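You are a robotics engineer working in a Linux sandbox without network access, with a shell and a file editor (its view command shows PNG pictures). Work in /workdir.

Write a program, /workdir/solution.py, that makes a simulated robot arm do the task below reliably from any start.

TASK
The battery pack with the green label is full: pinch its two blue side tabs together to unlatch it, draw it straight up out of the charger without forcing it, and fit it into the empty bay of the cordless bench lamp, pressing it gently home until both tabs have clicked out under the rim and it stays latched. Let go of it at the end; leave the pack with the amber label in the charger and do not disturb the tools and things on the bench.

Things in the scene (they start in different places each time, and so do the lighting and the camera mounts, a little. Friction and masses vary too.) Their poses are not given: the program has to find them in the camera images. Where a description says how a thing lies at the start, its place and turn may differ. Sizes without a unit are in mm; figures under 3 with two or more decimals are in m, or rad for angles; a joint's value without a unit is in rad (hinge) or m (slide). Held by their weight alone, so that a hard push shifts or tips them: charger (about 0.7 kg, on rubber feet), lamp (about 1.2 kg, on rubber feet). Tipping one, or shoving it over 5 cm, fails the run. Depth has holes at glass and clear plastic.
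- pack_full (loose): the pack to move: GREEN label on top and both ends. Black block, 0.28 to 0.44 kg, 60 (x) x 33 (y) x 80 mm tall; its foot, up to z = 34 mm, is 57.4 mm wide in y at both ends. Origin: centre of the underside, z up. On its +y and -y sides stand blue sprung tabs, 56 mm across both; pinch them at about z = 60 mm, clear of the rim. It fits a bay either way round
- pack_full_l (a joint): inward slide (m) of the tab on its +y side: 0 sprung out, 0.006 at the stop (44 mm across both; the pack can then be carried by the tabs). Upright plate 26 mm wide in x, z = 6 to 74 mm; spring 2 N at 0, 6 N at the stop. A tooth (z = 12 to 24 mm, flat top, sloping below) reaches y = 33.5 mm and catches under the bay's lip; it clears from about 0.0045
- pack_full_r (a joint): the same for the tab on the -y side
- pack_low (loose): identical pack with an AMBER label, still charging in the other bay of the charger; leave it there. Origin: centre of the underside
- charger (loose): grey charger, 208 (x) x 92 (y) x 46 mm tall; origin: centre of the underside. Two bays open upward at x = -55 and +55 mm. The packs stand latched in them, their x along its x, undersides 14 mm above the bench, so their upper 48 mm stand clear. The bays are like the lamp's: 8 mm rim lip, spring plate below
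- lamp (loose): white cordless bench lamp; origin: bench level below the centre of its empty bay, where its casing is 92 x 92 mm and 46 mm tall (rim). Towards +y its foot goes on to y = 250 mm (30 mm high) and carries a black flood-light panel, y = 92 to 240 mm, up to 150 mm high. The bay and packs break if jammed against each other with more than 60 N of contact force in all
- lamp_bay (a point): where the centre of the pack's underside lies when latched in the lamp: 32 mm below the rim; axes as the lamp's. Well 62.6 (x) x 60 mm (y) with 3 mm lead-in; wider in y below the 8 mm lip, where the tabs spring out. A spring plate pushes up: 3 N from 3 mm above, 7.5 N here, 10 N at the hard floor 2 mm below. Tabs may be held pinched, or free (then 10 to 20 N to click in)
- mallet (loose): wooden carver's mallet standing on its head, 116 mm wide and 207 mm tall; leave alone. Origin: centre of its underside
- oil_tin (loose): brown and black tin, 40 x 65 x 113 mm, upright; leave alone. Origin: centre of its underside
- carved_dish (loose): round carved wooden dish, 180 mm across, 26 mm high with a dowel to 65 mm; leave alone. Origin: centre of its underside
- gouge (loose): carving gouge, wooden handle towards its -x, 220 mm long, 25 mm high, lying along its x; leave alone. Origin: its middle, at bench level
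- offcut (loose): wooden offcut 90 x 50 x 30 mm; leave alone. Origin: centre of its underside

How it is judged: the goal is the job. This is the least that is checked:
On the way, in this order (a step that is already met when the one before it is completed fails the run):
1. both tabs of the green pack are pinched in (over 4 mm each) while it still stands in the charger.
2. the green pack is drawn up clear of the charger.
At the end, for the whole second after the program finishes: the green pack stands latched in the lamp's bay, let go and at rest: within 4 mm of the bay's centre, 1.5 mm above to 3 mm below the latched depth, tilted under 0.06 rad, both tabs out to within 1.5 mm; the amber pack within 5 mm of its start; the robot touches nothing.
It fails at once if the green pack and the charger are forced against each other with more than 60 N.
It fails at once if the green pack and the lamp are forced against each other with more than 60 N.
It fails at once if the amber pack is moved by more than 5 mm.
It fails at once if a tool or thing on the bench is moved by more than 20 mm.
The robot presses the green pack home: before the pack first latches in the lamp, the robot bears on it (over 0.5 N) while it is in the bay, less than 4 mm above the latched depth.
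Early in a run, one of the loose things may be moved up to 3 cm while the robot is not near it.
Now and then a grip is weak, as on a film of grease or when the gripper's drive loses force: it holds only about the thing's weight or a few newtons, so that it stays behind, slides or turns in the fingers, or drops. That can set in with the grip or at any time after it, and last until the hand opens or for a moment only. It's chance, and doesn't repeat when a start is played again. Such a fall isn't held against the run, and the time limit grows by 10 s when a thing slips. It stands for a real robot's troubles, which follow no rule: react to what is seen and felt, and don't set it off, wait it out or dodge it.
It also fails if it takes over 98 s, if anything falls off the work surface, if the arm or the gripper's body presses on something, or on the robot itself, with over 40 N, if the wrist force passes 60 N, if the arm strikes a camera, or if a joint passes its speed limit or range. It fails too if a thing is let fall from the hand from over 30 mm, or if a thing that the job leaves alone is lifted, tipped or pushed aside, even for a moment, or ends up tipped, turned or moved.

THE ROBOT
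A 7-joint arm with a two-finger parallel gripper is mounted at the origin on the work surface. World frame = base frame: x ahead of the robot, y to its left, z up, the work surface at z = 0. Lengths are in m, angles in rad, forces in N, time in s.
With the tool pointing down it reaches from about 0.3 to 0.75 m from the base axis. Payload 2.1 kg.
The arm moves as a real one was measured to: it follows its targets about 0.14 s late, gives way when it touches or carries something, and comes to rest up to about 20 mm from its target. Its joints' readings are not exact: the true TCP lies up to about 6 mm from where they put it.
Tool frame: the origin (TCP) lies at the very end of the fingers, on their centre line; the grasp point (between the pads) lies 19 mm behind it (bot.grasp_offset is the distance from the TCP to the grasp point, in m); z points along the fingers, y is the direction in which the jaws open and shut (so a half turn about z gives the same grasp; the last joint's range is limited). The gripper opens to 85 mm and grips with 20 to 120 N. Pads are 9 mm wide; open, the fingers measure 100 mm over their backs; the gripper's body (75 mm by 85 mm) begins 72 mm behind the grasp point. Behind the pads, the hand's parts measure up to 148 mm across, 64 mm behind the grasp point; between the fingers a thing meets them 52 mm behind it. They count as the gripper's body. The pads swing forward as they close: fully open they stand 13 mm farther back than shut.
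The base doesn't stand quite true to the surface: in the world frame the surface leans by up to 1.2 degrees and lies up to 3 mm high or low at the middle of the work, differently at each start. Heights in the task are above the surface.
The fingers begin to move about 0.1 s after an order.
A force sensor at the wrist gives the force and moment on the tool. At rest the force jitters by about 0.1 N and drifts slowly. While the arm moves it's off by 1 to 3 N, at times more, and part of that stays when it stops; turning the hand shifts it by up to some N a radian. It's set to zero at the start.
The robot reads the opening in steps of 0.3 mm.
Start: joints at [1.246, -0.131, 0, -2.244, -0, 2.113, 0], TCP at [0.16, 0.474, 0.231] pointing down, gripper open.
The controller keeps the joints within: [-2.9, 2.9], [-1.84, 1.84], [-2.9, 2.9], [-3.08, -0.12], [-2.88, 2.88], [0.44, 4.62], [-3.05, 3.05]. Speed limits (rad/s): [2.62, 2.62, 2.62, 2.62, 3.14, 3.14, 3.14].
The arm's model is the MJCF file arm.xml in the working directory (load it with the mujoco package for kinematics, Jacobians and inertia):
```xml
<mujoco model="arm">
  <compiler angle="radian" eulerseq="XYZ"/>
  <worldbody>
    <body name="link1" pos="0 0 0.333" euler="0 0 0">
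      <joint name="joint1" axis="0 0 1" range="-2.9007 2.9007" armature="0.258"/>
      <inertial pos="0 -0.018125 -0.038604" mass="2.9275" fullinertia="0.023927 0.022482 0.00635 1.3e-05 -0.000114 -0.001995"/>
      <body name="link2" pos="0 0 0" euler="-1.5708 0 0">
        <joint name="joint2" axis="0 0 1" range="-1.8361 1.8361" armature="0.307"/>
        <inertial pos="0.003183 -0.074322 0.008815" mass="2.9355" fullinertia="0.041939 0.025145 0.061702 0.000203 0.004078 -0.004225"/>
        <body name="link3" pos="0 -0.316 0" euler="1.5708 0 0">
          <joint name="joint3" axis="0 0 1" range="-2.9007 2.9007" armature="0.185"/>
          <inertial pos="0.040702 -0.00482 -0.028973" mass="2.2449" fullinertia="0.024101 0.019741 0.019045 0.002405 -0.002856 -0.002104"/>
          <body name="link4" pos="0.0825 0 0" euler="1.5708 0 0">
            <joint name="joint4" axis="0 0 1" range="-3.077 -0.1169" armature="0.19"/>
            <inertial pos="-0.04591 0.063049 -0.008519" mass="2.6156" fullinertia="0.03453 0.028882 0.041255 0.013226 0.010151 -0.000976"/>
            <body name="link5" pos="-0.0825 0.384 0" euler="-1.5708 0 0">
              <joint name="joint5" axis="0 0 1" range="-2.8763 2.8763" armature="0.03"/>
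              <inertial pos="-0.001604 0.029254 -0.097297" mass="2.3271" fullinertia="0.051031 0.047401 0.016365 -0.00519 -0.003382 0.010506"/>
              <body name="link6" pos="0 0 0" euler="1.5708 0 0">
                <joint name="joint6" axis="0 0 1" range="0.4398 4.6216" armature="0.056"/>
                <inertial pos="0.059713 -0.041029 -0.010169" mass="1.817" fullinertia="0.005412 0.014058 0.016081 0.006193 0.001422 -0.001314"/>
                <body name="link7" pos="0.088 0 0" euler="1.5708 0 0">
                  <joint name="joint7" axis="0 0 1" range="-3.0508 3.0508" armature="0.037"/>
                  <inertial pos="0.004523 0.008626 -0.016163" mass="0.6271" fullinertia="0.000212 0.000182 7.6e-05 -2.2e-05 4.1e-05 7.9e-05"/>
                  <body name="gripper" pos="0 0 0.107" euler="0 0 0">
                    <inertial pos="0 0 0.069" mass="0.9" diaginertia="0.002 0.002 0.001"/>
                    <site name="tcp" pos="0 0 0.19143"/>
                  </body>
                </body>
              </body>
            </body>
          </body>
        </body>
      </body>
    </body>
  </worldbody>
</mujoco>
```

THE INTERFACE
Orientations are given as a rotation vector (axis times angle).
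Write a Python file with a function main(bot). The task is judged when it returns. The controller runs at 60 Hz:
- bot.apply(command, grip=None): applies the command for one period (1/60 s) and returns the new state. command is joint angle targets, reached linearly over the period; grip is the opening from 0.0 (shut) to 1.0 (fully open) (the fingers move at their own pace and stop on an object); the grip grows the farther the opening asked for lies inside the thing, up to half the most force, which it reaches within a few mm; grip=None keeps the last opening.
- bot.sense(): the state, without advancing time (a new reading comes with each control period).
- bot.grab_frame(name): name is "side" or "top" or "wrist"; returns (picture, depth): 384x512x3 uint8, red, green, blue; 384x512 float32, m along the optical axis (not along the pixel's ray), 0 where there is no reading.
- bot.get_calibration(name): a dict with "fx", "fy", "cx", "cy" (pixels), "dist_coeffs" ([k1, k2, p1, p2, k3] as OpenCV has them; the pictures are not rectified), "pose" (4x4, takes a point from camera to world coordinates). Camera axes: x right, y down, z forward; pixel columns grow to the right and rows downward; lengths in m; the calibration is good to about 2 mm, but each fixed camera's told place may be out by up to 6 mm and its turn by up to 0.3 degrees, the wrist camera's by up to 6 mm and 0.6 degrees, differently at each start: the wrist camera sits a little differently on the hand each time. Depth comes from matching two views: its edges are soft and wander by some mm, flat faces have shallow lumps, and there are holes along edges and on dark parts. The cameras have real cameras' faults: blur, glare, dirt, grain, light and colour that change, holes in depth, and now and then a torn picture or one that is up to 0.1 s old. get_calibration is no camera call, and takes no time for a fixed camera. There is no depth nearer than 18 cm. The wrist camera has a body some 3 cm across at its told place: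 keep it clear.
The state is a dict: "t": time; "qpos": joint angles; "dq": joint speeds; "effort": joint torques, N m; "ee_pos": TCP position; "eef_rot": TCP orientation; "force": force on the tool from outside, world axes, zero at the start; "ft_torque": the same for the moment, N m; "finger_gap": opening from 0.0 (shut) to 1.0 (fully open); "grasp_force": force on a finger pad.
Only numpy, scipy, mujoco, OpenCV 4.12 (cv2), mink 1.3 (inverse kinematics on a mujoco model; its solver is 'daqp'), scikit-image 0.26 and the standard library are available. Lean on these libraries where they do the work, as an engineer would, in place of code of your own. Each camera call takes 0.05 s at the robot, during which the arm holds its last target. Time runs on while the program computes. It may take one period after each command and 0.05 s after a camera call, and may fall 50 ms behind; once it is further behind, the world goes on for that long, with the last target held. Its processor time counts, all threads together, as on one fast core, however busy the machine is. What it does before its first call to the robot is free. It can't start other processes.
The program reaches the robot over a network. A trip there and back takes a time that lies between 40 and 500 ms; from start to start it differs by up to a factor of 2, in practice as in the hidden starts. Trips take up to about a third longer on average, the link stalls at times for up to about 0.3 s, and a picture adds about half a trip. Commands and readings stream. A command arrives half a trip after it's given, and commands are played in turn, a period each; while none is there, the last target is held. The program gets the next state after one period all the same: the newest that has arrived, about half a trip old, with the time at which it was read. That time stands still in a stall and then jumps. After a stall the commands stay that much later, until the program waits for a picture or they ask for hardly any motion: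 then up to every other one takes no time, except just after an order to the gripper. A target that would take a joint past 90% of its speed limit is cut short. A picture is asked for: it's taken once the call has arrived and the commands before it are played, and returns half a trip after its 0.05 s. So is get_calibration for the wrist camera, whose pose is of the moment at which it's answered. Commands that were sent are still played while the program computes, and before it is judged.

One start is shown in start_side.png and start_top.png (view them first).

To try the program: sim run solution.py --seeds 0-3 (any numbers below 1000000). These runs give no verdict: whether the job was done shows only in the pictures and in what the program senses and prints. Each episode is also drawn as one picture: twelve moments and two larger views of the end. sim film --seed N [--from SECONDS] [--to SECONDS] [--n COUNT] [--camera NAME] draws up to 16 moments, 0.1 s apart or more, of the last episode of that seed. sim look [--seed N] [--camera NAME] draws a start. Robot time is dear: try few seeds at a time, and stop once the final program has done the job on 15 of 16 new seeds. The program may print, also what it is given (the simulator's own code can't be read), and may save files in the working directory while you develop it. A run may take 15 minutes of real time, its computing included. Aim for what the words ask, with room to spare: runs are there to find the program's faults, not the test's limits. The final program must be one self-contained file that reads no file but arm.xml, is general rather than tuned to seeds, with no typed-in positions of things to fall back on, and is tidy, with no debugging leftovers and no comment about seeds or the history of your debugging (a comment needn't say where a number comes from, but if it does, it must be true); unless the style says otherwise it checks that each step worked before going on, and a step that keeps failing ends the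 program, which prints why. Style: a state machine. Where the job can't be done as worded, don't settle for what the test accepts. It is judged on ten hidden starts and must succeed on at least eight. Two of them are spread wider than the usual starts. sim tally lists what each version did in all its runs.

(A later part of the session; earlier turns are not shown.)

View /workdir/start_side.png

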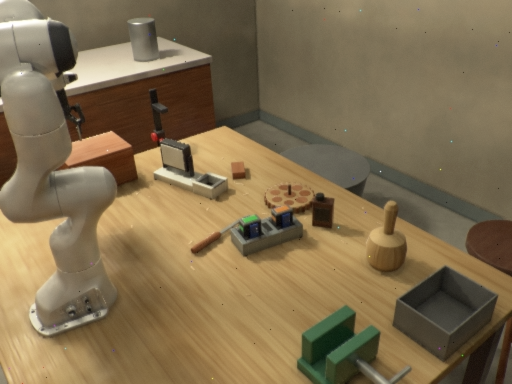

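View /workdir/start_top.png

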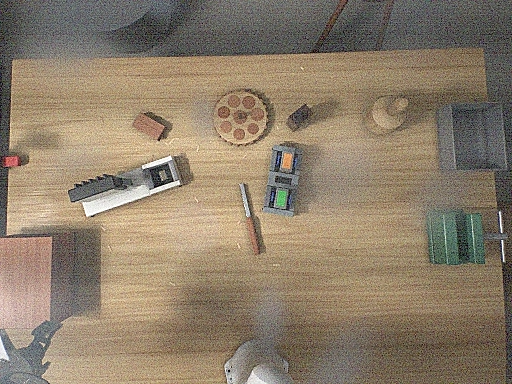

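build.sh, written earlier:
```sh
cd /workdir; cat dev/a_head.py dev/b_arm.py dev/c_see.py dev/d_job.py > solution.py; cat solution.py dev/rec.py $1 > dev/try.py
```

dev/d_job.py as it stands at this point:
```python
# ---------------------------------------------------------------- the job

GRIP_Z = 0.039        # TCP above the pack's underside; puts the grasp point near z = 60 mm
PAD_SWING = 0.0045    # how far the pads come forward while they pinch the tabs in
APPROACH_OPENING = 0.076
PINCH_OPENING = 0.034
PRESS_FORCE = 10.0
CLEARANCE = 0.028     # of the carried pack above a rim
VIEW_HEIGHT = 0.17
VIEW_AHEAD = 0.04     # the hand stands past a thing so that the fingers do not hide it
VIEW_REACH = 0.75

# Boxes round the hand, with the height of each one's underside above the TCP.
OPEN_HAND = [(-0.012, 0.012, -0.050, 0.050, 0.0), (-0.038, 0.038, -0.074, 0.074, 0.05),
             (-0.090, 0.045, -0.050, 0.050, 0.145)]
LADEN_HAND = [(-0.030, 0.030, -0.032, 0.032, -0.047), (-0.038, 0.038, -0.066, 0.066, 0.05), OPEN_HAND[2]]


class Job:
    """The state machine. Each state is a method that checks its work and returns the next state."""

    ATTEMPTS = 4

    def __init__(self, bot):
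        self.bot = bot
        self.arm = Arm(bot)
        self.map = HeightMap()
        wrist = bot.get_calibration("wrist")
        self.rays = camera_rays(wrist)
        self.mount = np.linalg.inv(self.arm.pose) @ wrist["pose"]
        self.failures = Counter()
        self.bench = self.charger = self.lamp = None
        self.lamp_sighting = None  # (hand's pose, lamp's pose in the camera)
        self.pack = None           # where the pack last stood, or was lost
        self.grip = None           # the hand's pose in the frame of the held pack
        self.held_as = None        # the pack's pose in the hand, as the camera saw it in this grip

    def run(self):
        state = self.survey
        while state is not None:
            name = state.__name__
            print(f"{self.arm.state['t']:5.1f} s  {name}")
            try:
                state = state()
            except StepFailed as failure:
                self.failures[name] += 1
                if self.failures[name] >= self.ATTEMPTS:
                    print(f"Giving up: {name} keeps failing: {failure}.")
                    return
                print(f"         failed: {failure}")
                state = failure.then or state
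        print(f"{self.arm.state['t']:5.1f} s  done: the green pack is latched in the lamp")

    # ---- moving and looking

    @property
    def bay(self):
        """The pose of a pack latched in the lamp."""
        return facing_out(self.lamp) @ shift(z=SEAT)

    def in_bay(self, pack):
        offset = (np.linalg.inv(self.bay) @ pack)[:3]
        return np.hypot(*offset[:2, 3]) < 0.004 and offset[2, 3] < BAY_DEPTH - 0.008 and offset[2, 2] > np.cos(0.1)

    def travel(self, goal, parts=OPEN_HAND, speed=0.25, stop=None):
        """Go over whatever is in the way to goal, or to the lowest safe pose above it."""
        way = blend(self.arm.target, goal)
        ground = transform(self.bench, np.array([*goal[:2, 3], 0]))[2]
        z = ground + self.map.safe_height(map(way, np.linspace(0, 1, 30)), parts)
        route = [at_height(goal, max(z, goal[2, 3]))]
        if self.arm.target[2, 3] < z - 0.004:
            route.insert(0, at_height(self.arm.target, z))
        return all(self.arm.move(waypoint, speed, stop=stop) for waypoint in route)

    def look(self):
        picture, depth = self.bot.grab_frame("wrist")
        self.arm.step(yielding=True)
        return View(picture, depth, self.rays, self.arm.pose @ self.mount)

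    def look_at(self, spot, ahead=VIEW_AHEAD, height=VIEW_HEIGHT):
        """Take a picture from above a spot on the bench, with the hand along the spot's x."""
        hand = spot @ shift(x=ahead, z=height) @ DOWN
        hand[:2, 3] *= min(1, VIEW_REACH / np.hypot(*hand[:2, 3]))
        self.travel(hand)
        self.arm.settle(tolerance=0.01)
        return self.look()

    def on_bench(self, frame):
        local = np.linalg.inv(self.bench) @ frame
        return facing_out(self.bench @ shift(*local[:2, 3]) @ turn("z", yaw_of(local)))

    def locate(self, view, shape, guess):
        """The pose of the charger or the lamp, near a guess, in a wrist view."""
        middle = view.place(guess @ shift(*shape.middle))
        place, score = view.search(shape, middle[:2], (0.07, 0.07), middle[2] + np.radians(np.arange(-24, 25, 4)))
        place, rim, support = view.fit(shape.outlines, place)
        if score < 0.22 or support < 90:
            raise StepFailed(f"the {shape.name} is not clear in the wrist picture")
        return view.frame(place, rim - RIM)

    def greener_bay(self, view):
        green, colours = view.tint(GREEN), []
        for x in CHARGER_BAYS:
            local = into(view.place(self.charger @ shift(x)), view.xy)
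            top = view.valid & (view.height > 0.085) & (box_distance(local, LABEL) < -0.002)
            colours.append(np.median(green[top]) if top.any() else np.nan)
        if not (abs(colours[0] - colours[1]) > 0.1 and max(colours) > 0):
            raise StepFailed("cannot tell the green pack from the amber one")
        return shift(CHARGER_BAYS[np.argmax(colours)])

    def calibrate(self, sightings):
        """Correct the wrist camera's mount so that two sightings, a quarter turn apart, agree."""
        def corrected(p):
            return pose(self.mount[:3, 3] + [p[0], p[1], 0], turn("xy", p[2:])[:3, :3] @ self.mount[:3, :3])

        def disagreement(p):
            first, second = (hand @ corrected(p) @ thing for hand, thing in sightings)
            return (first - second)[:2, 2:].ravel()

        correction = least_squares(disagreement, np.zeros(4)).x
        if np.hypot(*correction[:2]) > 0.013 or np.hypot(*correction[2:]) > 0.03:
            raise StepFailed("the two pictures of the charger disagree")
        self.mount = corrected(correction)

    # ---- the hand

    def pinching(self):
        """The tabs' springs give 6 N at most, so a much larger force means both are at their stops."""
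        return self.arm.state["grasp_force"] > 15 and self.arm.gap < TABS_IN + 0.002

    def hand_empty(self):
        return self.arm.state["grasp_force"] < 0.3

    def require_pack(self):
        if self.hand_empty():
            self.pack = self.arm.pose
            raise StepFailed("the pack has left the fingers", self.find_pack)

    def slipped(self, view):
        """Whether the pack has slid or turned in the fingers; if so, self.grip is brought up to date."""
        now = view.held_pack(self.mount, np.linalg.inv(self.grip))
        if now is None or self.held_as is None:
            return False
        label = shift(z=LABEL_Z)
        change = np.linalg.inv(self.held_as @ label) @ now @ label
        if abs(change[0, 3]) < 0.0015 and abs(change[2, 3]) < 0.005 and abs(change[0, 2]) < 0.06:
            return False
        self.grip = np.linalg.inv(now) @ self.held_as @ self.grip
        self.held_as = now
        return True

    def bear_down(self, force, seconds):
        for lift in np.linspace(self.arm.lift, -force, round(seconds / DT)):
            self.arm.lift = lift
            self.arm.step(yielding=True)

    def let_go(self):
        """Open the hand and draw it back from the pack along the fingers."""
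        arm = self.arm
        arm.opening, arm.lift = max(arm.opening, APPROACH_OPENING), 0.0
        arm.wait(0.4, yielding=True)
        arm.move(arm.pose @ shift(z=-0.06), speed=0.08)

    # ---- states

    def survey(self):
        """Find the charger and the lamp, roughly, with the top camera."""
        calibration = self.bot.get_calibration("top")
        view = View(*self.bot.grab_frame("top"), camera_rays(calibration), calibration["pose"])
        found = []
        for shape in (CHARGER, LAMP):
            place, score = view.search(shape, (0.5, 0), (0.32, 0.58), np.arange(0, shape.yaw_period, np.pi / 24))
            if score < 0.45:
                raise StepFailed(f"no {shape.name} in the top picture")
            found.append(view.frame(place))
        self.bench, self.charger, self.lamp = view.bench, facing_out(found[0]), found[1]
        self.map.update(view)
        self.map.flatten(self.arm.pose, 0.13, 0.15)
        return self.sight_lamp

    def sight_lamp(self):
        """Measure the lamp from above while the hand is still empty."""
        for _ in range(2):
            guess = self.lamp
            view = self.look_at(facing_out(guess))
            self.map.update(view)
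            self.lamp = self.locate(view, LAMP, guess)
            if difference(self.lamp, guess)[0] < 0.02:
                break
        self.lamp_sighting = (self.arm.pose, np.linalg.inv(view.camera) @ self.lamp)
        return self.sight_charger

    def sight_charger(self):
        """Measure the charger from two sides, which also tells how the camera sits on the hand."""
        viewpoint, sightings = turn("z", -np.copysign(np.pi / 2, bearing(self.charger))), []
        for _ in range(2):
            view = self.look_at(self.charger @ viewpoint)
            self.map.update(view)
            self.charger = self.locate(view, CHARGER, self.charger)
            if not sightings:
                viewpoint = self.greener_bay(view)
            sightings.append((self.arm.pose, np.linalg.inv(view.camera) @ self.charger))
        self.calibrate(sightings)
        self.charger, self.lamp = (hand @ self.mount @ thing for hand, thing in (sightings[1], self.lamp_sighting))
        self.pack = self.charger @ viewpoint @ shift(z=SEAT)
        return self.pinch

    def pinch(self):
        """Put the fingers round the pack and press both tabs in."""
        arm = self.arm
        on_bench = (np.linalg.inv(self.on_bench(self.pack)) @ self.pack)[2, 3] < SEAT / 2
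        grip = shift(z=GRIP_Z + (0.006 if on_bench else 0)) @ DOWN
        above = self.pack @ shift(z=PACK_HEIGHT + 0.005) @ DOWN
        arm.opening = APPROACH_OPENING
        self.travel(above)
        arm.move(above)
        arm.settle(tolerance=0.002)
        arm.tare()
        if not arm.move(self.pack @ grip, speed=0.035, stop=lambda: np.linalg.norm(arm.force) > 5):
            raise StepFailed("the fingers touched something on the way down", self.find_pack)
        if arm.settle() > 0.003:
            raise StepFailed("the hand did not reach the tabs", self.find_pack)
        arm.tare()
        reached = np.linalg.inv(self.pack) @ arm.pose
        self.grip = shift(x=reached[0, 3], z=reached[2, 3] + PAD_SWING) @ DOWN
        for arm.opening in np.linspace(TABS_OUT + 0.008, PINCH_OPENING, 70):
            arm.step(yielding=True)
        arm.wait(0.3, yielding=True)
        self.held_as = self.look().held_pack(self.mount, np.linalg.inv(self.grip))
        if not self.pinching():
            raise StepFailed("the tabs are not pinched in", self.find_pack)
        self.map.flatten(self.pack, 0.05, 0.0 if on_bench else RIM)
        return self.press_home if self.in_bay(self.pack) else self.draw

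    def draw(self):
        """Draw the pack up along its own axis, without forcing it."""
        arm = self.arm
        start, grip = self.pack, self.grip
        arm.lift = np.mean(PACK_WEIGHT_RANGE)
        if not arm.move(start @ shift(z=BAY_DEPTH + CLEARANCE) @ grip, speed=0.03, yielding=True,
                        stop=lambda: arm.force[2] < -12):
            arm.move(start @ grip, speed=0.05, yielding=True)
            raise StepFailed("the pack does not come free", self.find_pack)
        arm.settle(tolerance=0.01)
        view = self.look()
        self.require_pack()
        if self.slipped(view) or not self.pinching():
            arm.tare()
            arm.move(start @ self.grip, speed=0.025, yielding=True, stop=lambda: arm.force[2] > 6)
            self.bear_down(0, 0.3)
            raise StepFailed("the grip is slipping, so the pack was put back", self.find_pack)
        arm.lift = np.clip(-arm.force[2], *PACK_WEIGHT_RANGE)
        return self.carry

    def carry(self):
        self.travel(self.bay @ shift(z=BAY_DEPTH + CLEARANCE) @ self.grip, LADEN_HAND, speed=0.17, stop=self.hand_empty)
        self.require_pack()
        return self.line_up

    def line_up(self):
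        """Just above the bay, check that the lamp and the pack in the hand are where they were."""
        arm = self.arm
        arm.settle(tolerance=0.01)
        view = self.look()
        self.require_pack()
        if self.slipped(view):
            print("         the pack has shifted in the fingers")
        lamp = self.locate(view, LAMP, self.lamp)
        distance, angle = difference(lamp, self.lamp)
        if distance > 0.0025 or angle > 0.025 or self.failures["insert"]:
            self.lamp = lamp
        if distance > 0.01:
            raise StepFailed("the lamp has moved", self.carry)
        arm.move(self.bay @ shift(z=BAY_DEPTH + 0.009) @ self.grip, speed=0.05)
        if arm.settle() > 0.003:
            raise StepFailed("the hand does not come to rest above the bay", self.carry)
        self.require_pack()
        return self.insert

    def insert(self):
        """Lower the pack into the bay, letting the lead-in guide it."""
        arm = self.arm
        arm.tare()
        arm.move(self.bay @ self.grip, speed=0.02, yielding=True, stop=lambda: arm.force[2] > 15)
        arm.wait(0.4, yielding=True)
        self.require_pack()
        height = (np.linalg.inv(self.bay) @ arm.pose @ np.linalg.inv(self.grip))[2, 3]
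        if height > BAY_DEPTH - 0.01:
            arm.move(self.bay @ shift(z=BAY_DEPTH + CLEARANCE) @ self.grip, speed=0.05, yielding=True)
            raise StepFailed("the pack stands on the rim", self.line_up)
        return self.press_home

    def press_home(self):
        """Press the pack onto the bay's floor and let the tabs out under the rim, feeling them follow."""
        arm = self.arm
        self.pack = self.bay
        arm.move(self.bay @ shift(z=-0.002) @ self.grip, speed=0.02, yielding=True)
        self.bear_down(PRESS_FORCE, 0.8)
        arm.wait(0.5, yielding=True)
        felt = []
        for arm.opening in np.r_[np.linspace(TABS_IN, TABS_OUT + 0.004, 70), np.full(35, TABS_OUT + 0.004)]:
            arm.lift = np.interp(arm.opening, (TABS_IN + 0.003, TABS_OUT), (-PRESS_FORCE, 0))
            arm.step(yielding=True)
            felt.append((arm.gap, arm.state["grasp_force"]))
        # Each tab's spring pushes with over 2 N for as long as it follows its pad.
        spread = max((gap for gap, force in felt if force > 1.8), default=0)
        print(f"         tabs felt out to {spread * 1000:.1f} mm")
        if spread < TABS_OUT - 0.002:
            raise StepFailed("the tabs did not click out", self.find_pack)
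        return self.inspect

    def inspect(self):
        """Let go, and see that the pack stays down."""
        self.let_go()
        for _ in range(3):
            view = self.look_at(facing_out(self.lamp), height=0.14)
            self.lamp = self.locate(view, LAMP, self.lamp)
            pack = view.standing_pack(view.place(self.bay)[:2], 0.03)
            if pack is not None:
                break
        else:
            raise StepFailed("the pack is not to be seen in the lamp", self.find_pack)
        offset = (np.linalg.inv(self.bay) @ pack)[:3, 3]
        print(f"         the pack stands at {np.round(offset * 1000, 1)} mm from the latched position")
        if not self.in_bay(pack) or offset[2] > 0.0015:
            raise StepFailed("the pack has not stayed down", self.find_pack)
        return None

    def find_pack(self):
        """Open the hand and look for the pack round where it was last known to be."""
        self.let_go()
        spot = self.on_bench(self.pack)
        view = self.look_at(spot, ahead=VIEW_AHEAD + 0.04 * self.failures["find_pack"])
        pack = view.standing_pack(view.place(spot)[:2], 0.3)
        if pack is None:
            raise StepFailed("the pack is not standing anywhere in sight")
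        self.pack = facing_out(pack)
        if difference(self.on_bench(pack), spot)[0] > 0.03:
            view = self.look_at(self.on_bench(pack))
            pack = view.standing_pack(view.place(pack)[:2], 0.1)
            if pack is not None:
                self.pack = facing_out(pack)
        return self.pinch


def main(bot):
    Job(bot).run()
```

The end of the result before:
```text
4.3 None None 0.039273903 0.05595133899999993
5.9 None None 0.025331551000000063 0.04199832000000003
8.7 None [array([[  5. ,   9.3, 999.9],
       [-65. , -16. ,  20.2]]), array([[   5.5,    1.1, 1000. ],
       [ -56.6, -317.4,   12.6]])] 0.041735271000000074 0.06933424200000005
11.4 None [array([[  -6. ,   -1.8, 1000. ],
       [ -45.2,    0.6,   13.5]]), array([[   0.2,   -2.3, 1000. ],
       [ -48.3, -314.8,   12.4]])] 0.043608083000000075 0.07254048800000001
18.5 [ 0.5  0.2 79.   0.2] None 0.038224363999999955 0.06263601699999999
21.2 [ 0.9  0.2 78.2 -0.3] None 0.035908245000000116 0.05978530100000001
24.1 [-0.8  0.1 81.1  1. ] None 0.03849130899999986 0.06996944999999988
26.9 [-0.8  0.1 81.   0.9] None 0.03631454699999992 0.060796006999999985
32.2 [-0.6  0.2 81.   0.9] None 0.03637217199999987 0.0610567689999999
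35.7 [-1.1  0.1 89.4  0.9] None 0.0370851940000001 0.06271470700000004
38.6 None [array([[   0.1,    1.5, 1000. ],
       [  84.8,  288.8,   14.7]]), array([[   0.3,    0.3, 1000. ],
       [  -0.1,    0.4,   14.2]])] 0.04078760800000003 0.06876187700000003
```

```bash
cd /workdir; python - <<'E'
p='dev/d_job.py';s=open(p).read()
old=s[s.index("        label = shift(z=LABEL_Z)\n"):s.index("        self.grip = np.linalg.inv(now)")]
s=s.replace(old,'''        # The label's direction from the camera is sharper than its distance or its tilt.
        was, seen = (transform(np.linalg.inv(self.mount) @ pack, np.array([0, 0, LABEL_Z]))
                     for pack in (self.held_as, now))
        sideways = np.linalg.norm(np.cross(seen, was / np.linalg.norm(was)))
        if sideways < 0.0012 and np.linalg.norm(seen - was) < 0.007 and difference(now, self.held_as)[1] < 0.07:
            return False
''')
open(p,'w').write(s)
E
sh dev/build.sh; sim run dev/try.py --seeds 3-6
```

```text
seed 3: ran (36.47 s, 1.41 s of it while the program computed)
  peaks (forces smoothed over 0.04 s; joint_speed as a share of its limit): {'wrist_N': 9.18, 'joint_speed': 0.59}
  printed:
    /workdir/data/r_a5a611.pkl
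      0.0 s  survey
      0.0 s  sight_lamp
      6.4 s  sight_charger
     12.5 s  pinch
     18.6 s  draw
     21.8 s  carry
     24.2 s  line_up
     26.2 s  insert
     28.6 s  press_home
             tabs felt out to 54.8 mm
     31.9 s  inspect
             the pack stands at [-1.7  0.8 -0.2] mm from the latched position
     34.8 s  done: the green pack is latched in the lamp
seed 4: ran (69.16 s, 0.92 s of it while the program computed)
  peaks (forces smoothed over 0.04 s; joint_speed as a share of its limit): {'wrist_N': 7.6, 'joint_speed': 0.58}
  printed:
    /workdir/data/r_92677d.pkl
      0.0 s  survey
      0.0 s  sight_lamp
      3.7 s  sight_charger
      9.9 s  pinch
     15.7 s  draw
     18.7 s  carry
     21.0 s  line_up
             failed: the lamp has moved
     21.9 s  carry
     22.3 s  line_up
     24.5 s  insert
     26.9 s  press_home
             tabs felt out to 54.0 mm
             failed: the tabs did not click out
     30.2 s  find_pack
     33.0 s  pinch
     39.0 s  press_home
             tabs felt out to 54.0 mm
             failed: the tabs did not click out
     42.4 s  find_pack
     45.1 s  pinch
     50.3 s  press_home
             tabs felt out to 54.0 mm
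             failed: the tabs did not click out
     53.6 s  find_pack
     56.4 s  pinch
     61.6 s  press_home
             tabs felt out to 54.3 mm
     64.9 s  inspect
             the pack stands at [-1.6  1.2 -0.1] mm from the latched position
     67.6 s  done: the green pack is latched in the lamp
seed 5: ran (66.36 s, 0.96 s of it while the program computed)
  peaks (forces smoothed over 0.04 s; joint_speed as a share of its limit): {'wrist_N': 8.08, 'joint_speed': 0.58}
  printed:
    /workdir/data/r_fda560.pkl
      0.0 s  survey
      0.0 s  sight_lamp
      3.8 s  sight_charger
      9.3 s  pinch
     15.1 s  draw
     18.1 s  carry
     20.0 s  line_up
             failed: the lamp has moved
     20.8 s  carry
     21.4 s  line_up
     24.0 s  insert
     26.4 s  press_home
             tabs felt out to 53.7 mm
             failed: the tabs did not click out
     29.8 s  find_pack
     32.5 s  pinch
     38.3 s  press_home
             tabs felt out to 53.7 mm
             failed: the tabs did not click out
     41.6 s  find_pack
     44.6 s  pinch
     49.8 s  press_home
             tabs felt out to 53.5 mm
             failed: the tabs did not click out
     53.1 s  find_pack
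     56.0 s  pinch
     61.5 s  press_home
             tabs felt out to 53.7 mm
    Giving up: press_home keeps failing: the tabs did not click out.
seed 6: ran (71.18 s, 1.19 s of it while the program computed)
  peaks (forces smoothed over 0.04 s; joint_speed as a share of its limit): {'wrist_N': 8.51, 'joint_speed': 0.59}
  printed:
    /workdir/data/r_0e353e.pkl
      0.0 s  survey
      0.0 s  sight_lamp
      4.5 s  sight_charger
     10.3 s  pinch
     16.5 s  draw
     19.7 s  carry
     21.7 s  line_up
             failed: the lamp has moved
     23.1 s  carry
     23.6 s  line_up
     25.9 s  insert
     28.4 s  press_home
             tabs felt out to 54.0 mm
             failed: the tabs did not click out
     31.7 s  find_pack
     34.8 s  pinch
     41.4 s  press_home
             tabs felt out to 53.7 mm
             failed: the tabs did not click out
     44.8 s  find_pack
     48.0 s  pinch
     54.1 s  press_home
             tabs felt out to 54.0 mm
             failed: the tabs did not click out
     57.4 s  find_pack
     60.6 s  pinch
     65.9 s  press_home
             tabs felt out to 54.0 mm
    Giving up: press_home keeps failing: the tabs did not click out.
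seed 3 drawn, picture: /workdir/pics/film_11_3.png
seed 4 drawn, picture: /workdir/pics/film_11_4.png
seed 5 drawn, picture: /workdir/pics/film_11_5.png
seed 6 drawn, picture: /workdir/pics/film_11_6.png
4 run
```

```bash
cd /workdir; cat > dev/t3.py <<'E'
import sys,pickle,time
exec(open('solution.py').read())
np.set_printoptions(precision=1,suppress=True,linewidth=200)
for n in sys.argv[1:]:
    d=pickle.load(open(f'data/r_{n}.pkl','rb'));print(n)
    for s in d['shots'][1:]:
        if s['name']!='wrist': continue
        hand=pose(s['st']['ee_pos'],Rotation.from_rotvec(s['st']['eef_rot']).as_matrix());v=View(s['im'],s['dep'],d['rays'],hand@s['mount'])
        g=s['lamp']
        if np.linalg.norm(hand[:2,3]-g[:2,3])>.15: continue
        m=v.place(g@shift(*LAMP.middle));p,sc=v.search(LAMP,m[:2],(.07,.07),m[2]+np.radians(np.arange(-24,25,4)));p2,l,k=v.fit(LAMP.outlines,p);P=v.standing_pack(p2[:2],.05);F=v.frame(p2,l-RIM)
        print(' %.1f'%s['st']['t'],'%.2f'%sc,k,p2*[1e3,1e3,57.3],None if P is None else (np.linalg.inv(F)@P)[:3,3]*1e3-[0,0,14])
    L=d['log'];g=np.array([[l['t'],l['finger_gap']*85,l['grasp_force'],l['grip']*85] for l in L])
    k=np.flatnonzero((g[1:,2]<.3)&(g[:-1,2]>=.3))
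    for i in k[:1]: print(g[i-24:i+2,1],'\n',g[i-24:i+2,2])
    k=np.flatnonzero((g[1:,2]>.3)&(g[:-1,2]<=.3))
    for i in k[:2]: print(g[i:i+20,1],'\n',g[i:i+20,2])
E
python dev/t3.py a5a611 92677d fda560 0e353e; python dev/show.py fda560 0 34
```

View /workdir/pics/a.png

View /workdir/pics/b.png

```text
a5a611
 4.9 0.61 338 [619.2 171.8  13.3] None
 6.4 0.65 376 [619.  171.2  13.2] None
 25.2 0.41 330 [617.2 171.7  13.4] None
 34.8 0.49 390 [617.8 172.8  13.4] [-1.7  0.8 -0.2]
[50.2 50.5 51.  51.  51.5 51.8 51.8 52.1 52.4 52.6 52.6 52.9 53.2 53.5 53.7 54.  54.  54.3 54.5 54.8 55.1 55.4 55.4 55.6 55.9 56.2] 
 [3.9 3.8 3.7 3.6 3.5 3.4 3.3 3.2 3.2 3.1 3.1 3.  2.9 2.8 2.4 2.2 2.2 2.1 2.1 1.8 1.6 1.  1.  0.6 0.4 0. ]
[57.8 57.3 56.2 55.6 55.6 55.4 54.8 54.5 54.  53.7 53.2 52.6 52.4 51.8 51.3 51.  50.7 50.5 49.9 49.4] 
 [0.  0.6 1.1 1.2 1.2 2.2 2.3 2.5 2.6 2.7 2.9 3.1 3.2 3.4 3.5 3.6 3.7 3.8 4.  4.2]
92677d
 3.7 0.64 328 [446.  190.   22.3] None
 21.9 0.33 253 [460.  188.7  22.1] None
 23.2 0.39 324 [462.8 181.2  22.1] None
 33.0 0.51 330 [463.2 182.   22. ] [-1.1  0.  -0.2]
 39.0 0.37 386 [462.6 180.9  22.1] None
 45.1 0.50 317 [463.5 181.8  22.1] [-1.8  0.6 -0.2]
 50.3 0.37 374 [462.6 180.8  22.1] None
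 56.4 0.50 341 [463.5 181.9  22.1] [-1.9  0.8 -0.3]
 61.6 0.37 386 [462.9 180.8  22.2] None
 67.6 0.47 374 [463.4 181.5  22.1] [-1.6  1.2 -0.1]
[50.5 50.5 51.  51.  51.3 51.5 51.8 51.8 52.4 52.4 52.6 52.9 53.2 53.5 53.5 53.7 54.  54.3 54.5 54.8 54.8 55.1 55.4 55.4 55.6 55.9] 
 [3.9 3.8 3.7 3.6 3.6 3.5 3.4 3.3 3.2 3.1 3.  2.8 2.6 2.4 2.2 2.  1.9 1.8 1.7 1.6 1.5 1.5 1.4 1.4 0.9 0.1]
[57.3 56.7 56.5 55.9 55.6 55.1 54.8 54.3 53.7 53.5 53.2 53.2 52.6 52.4 51.3 50.7 50.5 49.9 49.6 49.1] 
 [0.  0.5 1.1 1.1 1.9 2.3 2.4 2.5 2.7 2.8 2.9 2.9 3.1 3.2 3.6 3.7 3.9 4.  4.2 4.3]
[57.3 57.  56.7 56.5 55.6 55.4 55.1 54.8 54.3 53.7 53.5 52.9 52.6 51.8 51.3 51.3 50.7 50.5 49.9 49.6] 
 [0.  0.8 1.  1.1 1.2 2.2 2.3 2.4 2.5 2.7 2.8 3.  3.1 3.4 3.5 3.6 3.7 3.9 4.  4.2]
fda560
 3.8 0.64 344 [470.4 216.8  18.6] None
 20.8 0.47 354 [447.9 227.2  18.8] None
 22.2 0.39 347 [447.  226.7  18.5] None
 32.5 0.51 279 [446.9 227.3  18.4] [-0.5 -1.3 -0.3]
 38.3 0.36 384 [446.8 226.4  18.6] None
 44.6 0.50 349 [447.5 227.   18.2] [-0.4 -0.7 -0.2]
 49.8 0.36 410 [446.9 226.6  18.6] None
 56.0 0.50 341 [448.3 228.1  18.7] [-1.1 -0.9 -0.1]
 61.5 0.36 405 [446.8 226.4  18.6] None
[50.7 51.  51.  51.3 51.3 51.5 51.8 52.1 52.1 52.4 52.9 53.2 53.5 53.7 54.  54.  54.  54.3 54.5 54.8 55.1 55.4 55.6 55.6 55.9 56.5] 
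 [3.8 3.7 3.6 3.5 3.5 3.3 3.  2.8 2.8 2.7 2.3 2.2 1.9 1.8 1.7 1.7 1.7 1.6 1.5 1.4 1.3 1.3 0.8 0.7 0.4 0. ]
[57.3 57.  56.5 56.5 56.2 55.6 54.8 54.3 53.7 53.5 53.2 52.6 52.4 51.8 51.3 51.  50.5 50.2 49.6 49.4] 
 [0.  0.7 1.2 1.2 1.3 1.3 2.4 2.5 2.7 2.8 2.9 3.1 3.2 3.4 3.5 3.7 3.8 4.  4.1 4.2]
[56.7 56.5 55.9 55.6 54.8 54.5 54.  53.7 53.7 53.5 52.6 52.1 51.5 51.3 50.7 50.2 49.6 49.6 49.6 49.1] 
 [0.  0.3 1.2 1.7 2.4 2.5 2.6 2.7 2.7 2.8 3.1 3.3 3.4 3.6 3.7 4.  4.1 4.1 4.2 4.3]
0e353e
 4.5 0.63 338 [510.5 190.   16.4] None
 23.1 0.31 173 [530.5 191.2  16.6] None
 24.7 0.40 320 [531.7 185.3  16.6] None
 34.8 0.50 326 [532.4 185.9  16.5] [-1.7 -0.2 -0.2]
 41.4 0.38 418 [531.5 185.3  16.6] None
 48.0 0.49 349 [533.3 186.   16.8] [-2.2 -0.2 -0.1]
 54.1 0.38 410 [531.6 185.4  16.6] None
 60.5 0.50 346 [533.2 185.8  16.8] [-2.1 -0.1 -0.2]
 65.9 0.38 411 [531.5 185.4  16.6] None
[51.5 51.5 51.8 51.8 52.1 52.9 53.2 53.5 53.5 53.5 53.7 53.7 53.7 53.7 53.7 53.7 54.  54.3 54.5 54.8 55.1 55.4 55.4 55.6 55.9 56.2] 
 [3.5 3.5 3.4 3.3 3.2 3.  2.9 2.7 2.6 2.7 2.3 2.4 2.3 2.3 2.3 2.3 1.9 1.7 1.5 1.4 1.3 1.3 1.2 1.  0.4 0. ]
[57.3 56.2 55.6 55.4 54.8 54.5 54.5 54.  53.5 53.2 52.6 52.1 51.3 51.  50.5 50.5 49.9 49.6 49.1 48.5] 
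 [0.  0.7 1.4 2.2 2.3 2.5 2.5 2.6 2.8 2.9 3.1 3.3 3.5 3.7 3.8 3.8 4.  4.1 4.3 4.4]
[57.8 57.5 57.  56.7 56.5 56.2 55.6 54.8 54.5 54.  54.  53.7 53.5 52.9 51.8 51.3 51.  50.5 50.2 49.6] 
 [0.  0.8 1.2 1.1 1.2 1.2 1.2 2.3 2.5 2.6 2.6 2.7 2.8 3.  3.4 3.5 3.6 3.8 3.9 4.1]
```

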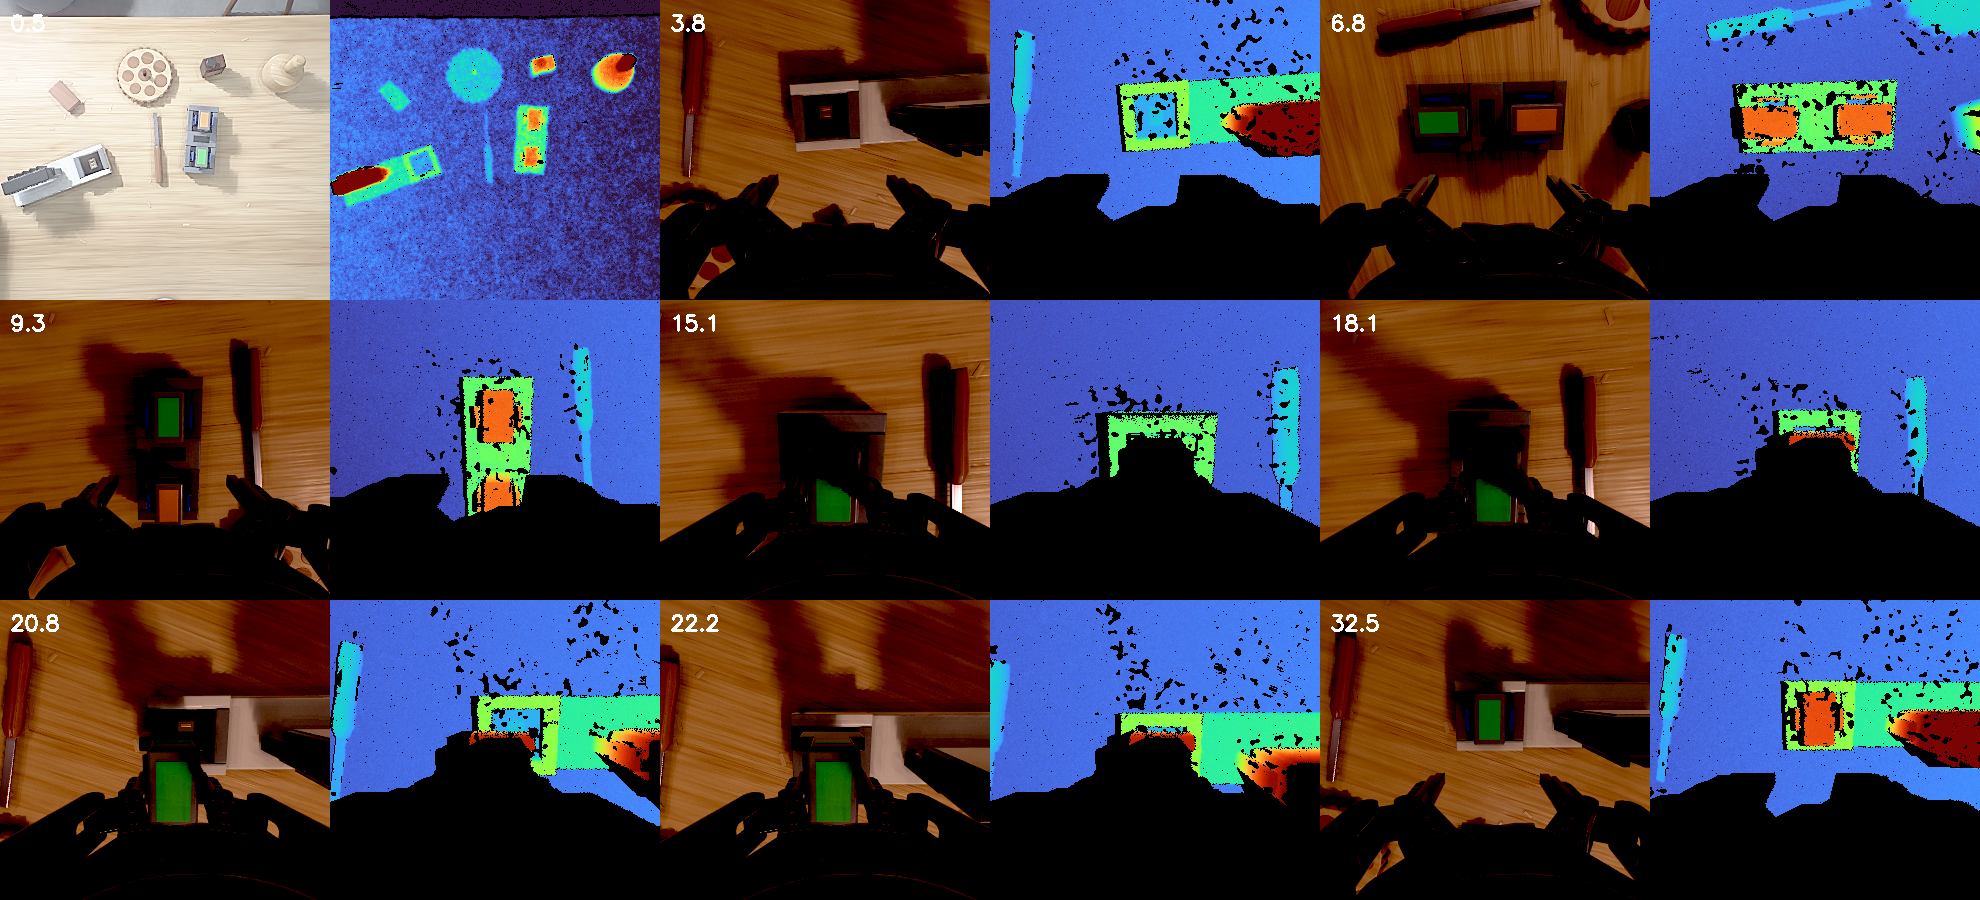

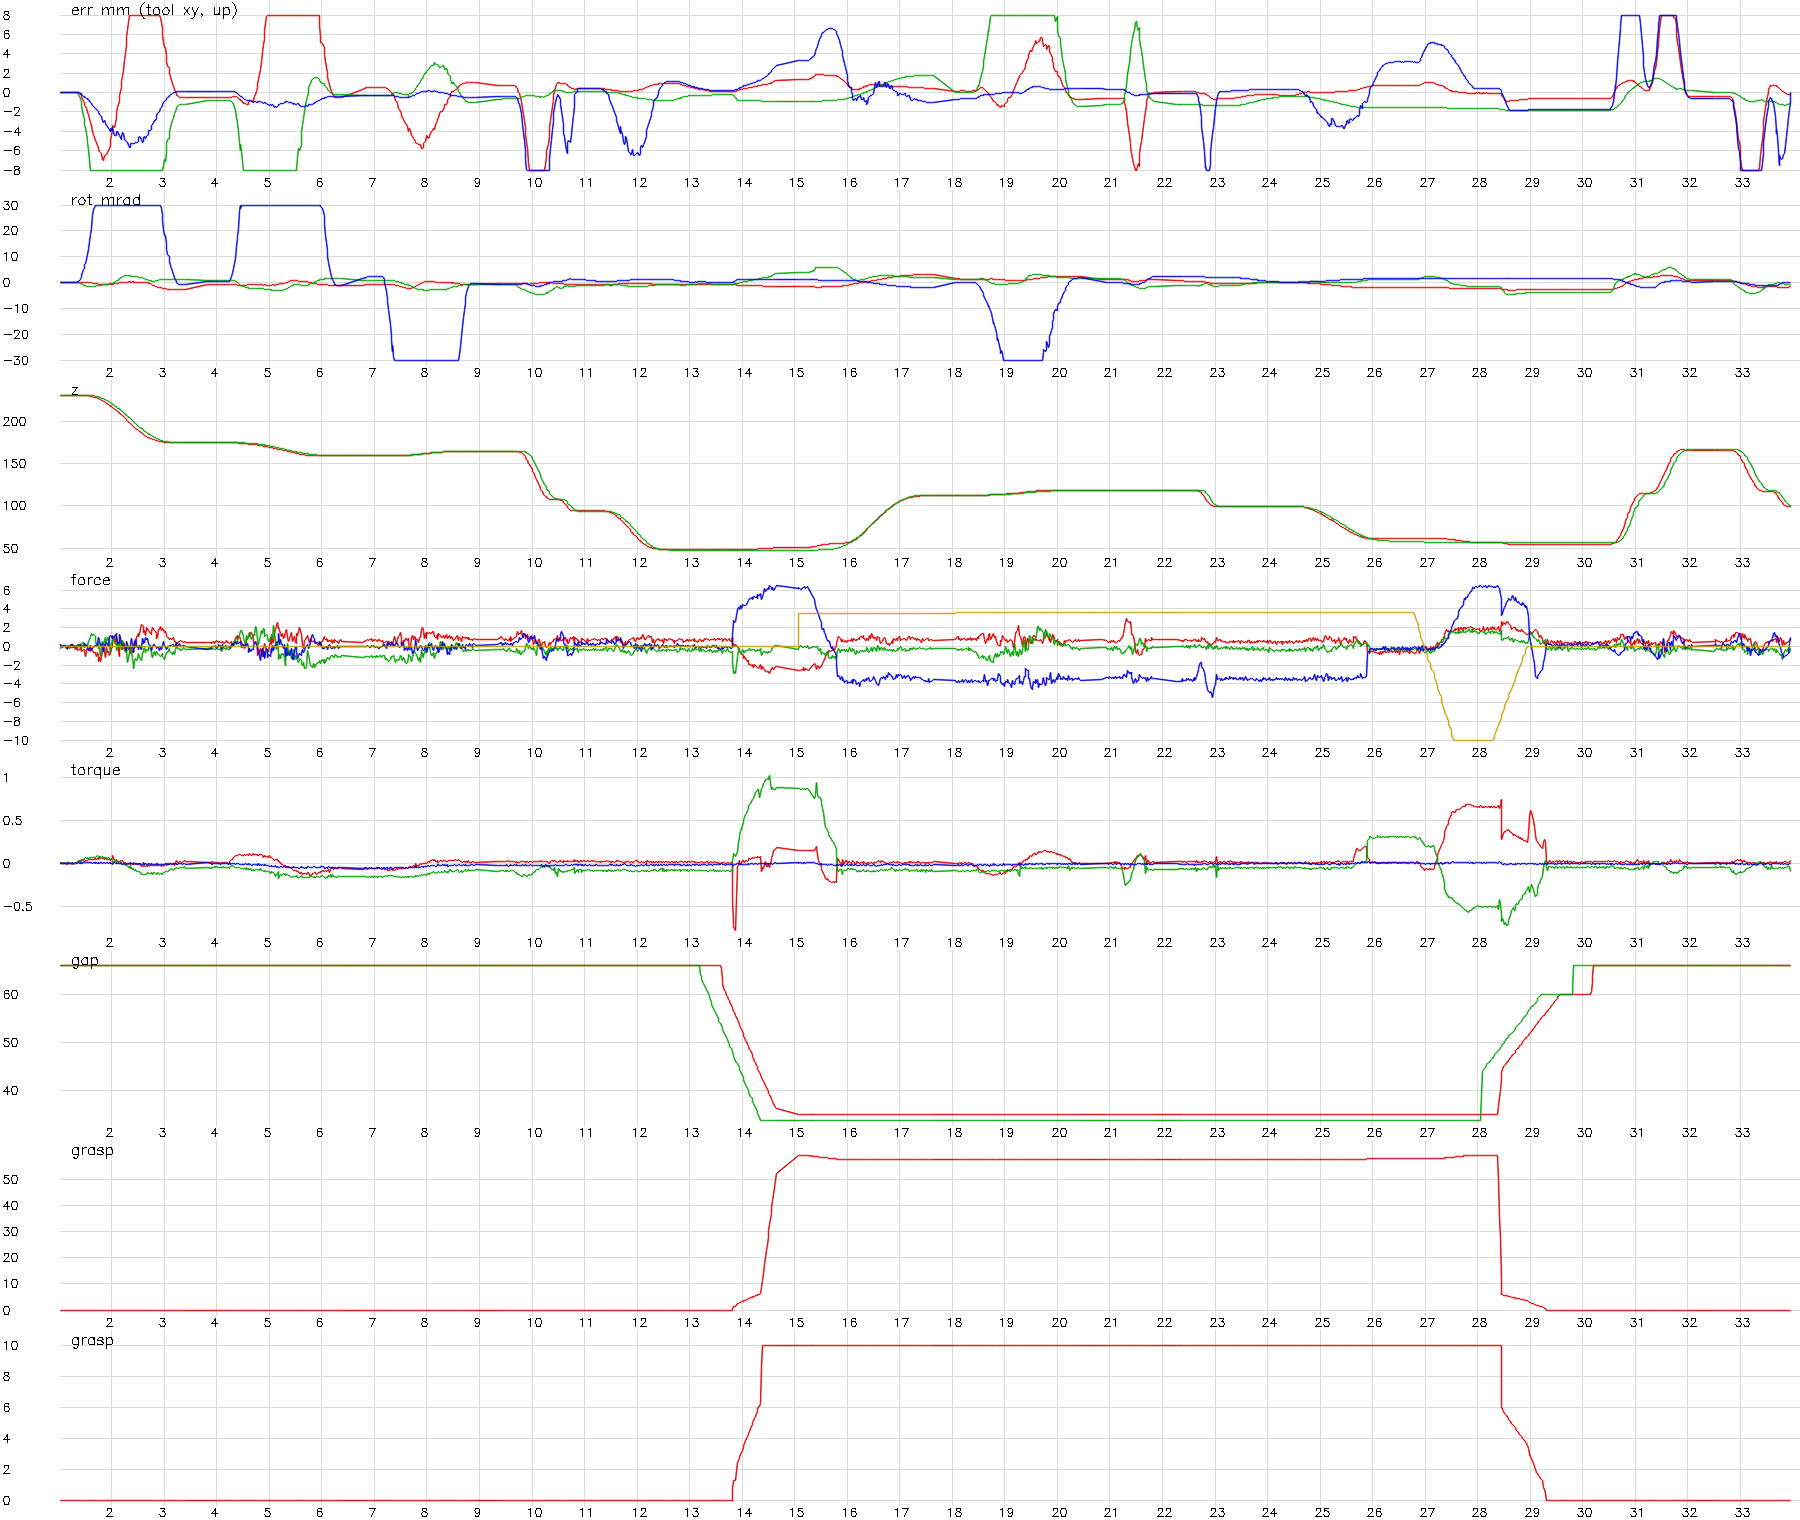

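```bash
cd /workdir; cat > dev/t4.py <<'E'
import sys,pickle,time
exec(open('solution.py').read())
np.set_printoptions(precision=1,suppress=True,linewidth=200)
rows=[]
for n in sys.argv[1:]:
    d=pickle.load(open(f'data/r_{n}.pkl','rb'));print(n);G=shift(z=.0435)@DOWN;row=[]
    for s in d['shots'][1:]:
        if s['name']!='wrist' or s['st']['grasp_force']<1: continue
        hand=pose(s['st']['ee_pos'],Rotation.from_rotvec(s['st']['eef_rot']).as_matrix());v=View(s['im'],s['dep'],d['rays'],hand@s['mount'])
        h=v.held_pack(s['mount'],np.linalg.inv(G))
        if h is not None:
            R=next(v.green_patches())[1];e=np.abs(box_distance(on_plane(R,np.linalg.inv(h@shift(z=LABEL_Z))@s['mount']),LABEL))*1e3
            c=np.linalg.inv(s['mount']);a,b=(transform(c@p,np.array([0,0,LABEL_Z])) for p in (h,np.linalg.inv(G)))
            print(' %.1f'%s['st']['t'],np.r_[(G@h@shift(z=LABEL_Z))[:3,3]*1e3,(G@h)[0,2]*57.3],'side',np.cross(a,b/np.linalg.norm(b))[:2]*1e3,'p75/p90 %.2f %.2f'%tuple(np.percentile(e,[75,90])))
        else: print(' %.1f'%s['st']['t'],None)
        row.append(cv2.resize((255*(s['im'][165:295,205:305,::-1]/255)**.45).astype(np.uint8),None,fx=2.5,fy=2.5))
    rows.append(np.hstack((row+[row[0]*0]*6)[:6]))
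cv2.imwrite('pics/a.png',np.vstack(rows))
E
python dev/t4.py a5a611 92677d fda560 0e353e
```

View /workdir/pics/a.png

```text
a5a611
 18.6 None
 21.8 None
 25.2 None
92677d
 15.7 [-1.   0.5 82.  -0.4] side [-0.5 -0.6] p75/p90 0.19 0.34
 18.7 [-1.1  0.6 81.5 -0.6] side [-0.8 -0.6] p75/p90 0.20 0.39
 21.9 None
 23.2 None
 39.0 None
 50.3 None
 61.6 None
fda560
 15.1 None
 18.1 None
 20.8 [-1.4 -0.  79.8  1. ] side [-1.8  0. ] p75/p90 0.14 0.28
 22.2 [-1.4 -0.  80.   1.2] side [-1.7  0. ] p75/p90 0.14 0.22
 38.3 [ 0.1 -0.  80.5  1.4] side [-0.1  0. ] p75/p90 0.19 0.54
 49.8 [-0.4 -0.  80.3  1.3] side [-0.7  0. ] p75/p90 0.17 0.35
 61.5 [-0.6  0.  79.4  1.2] side [-1.2  0. ] p75/p90 0.15 0.28
0e353e
 16.5 None
 19.7 None
 23.1 None
 24.7 None
 41.4 None
 54.1 None
 65.9 None
```

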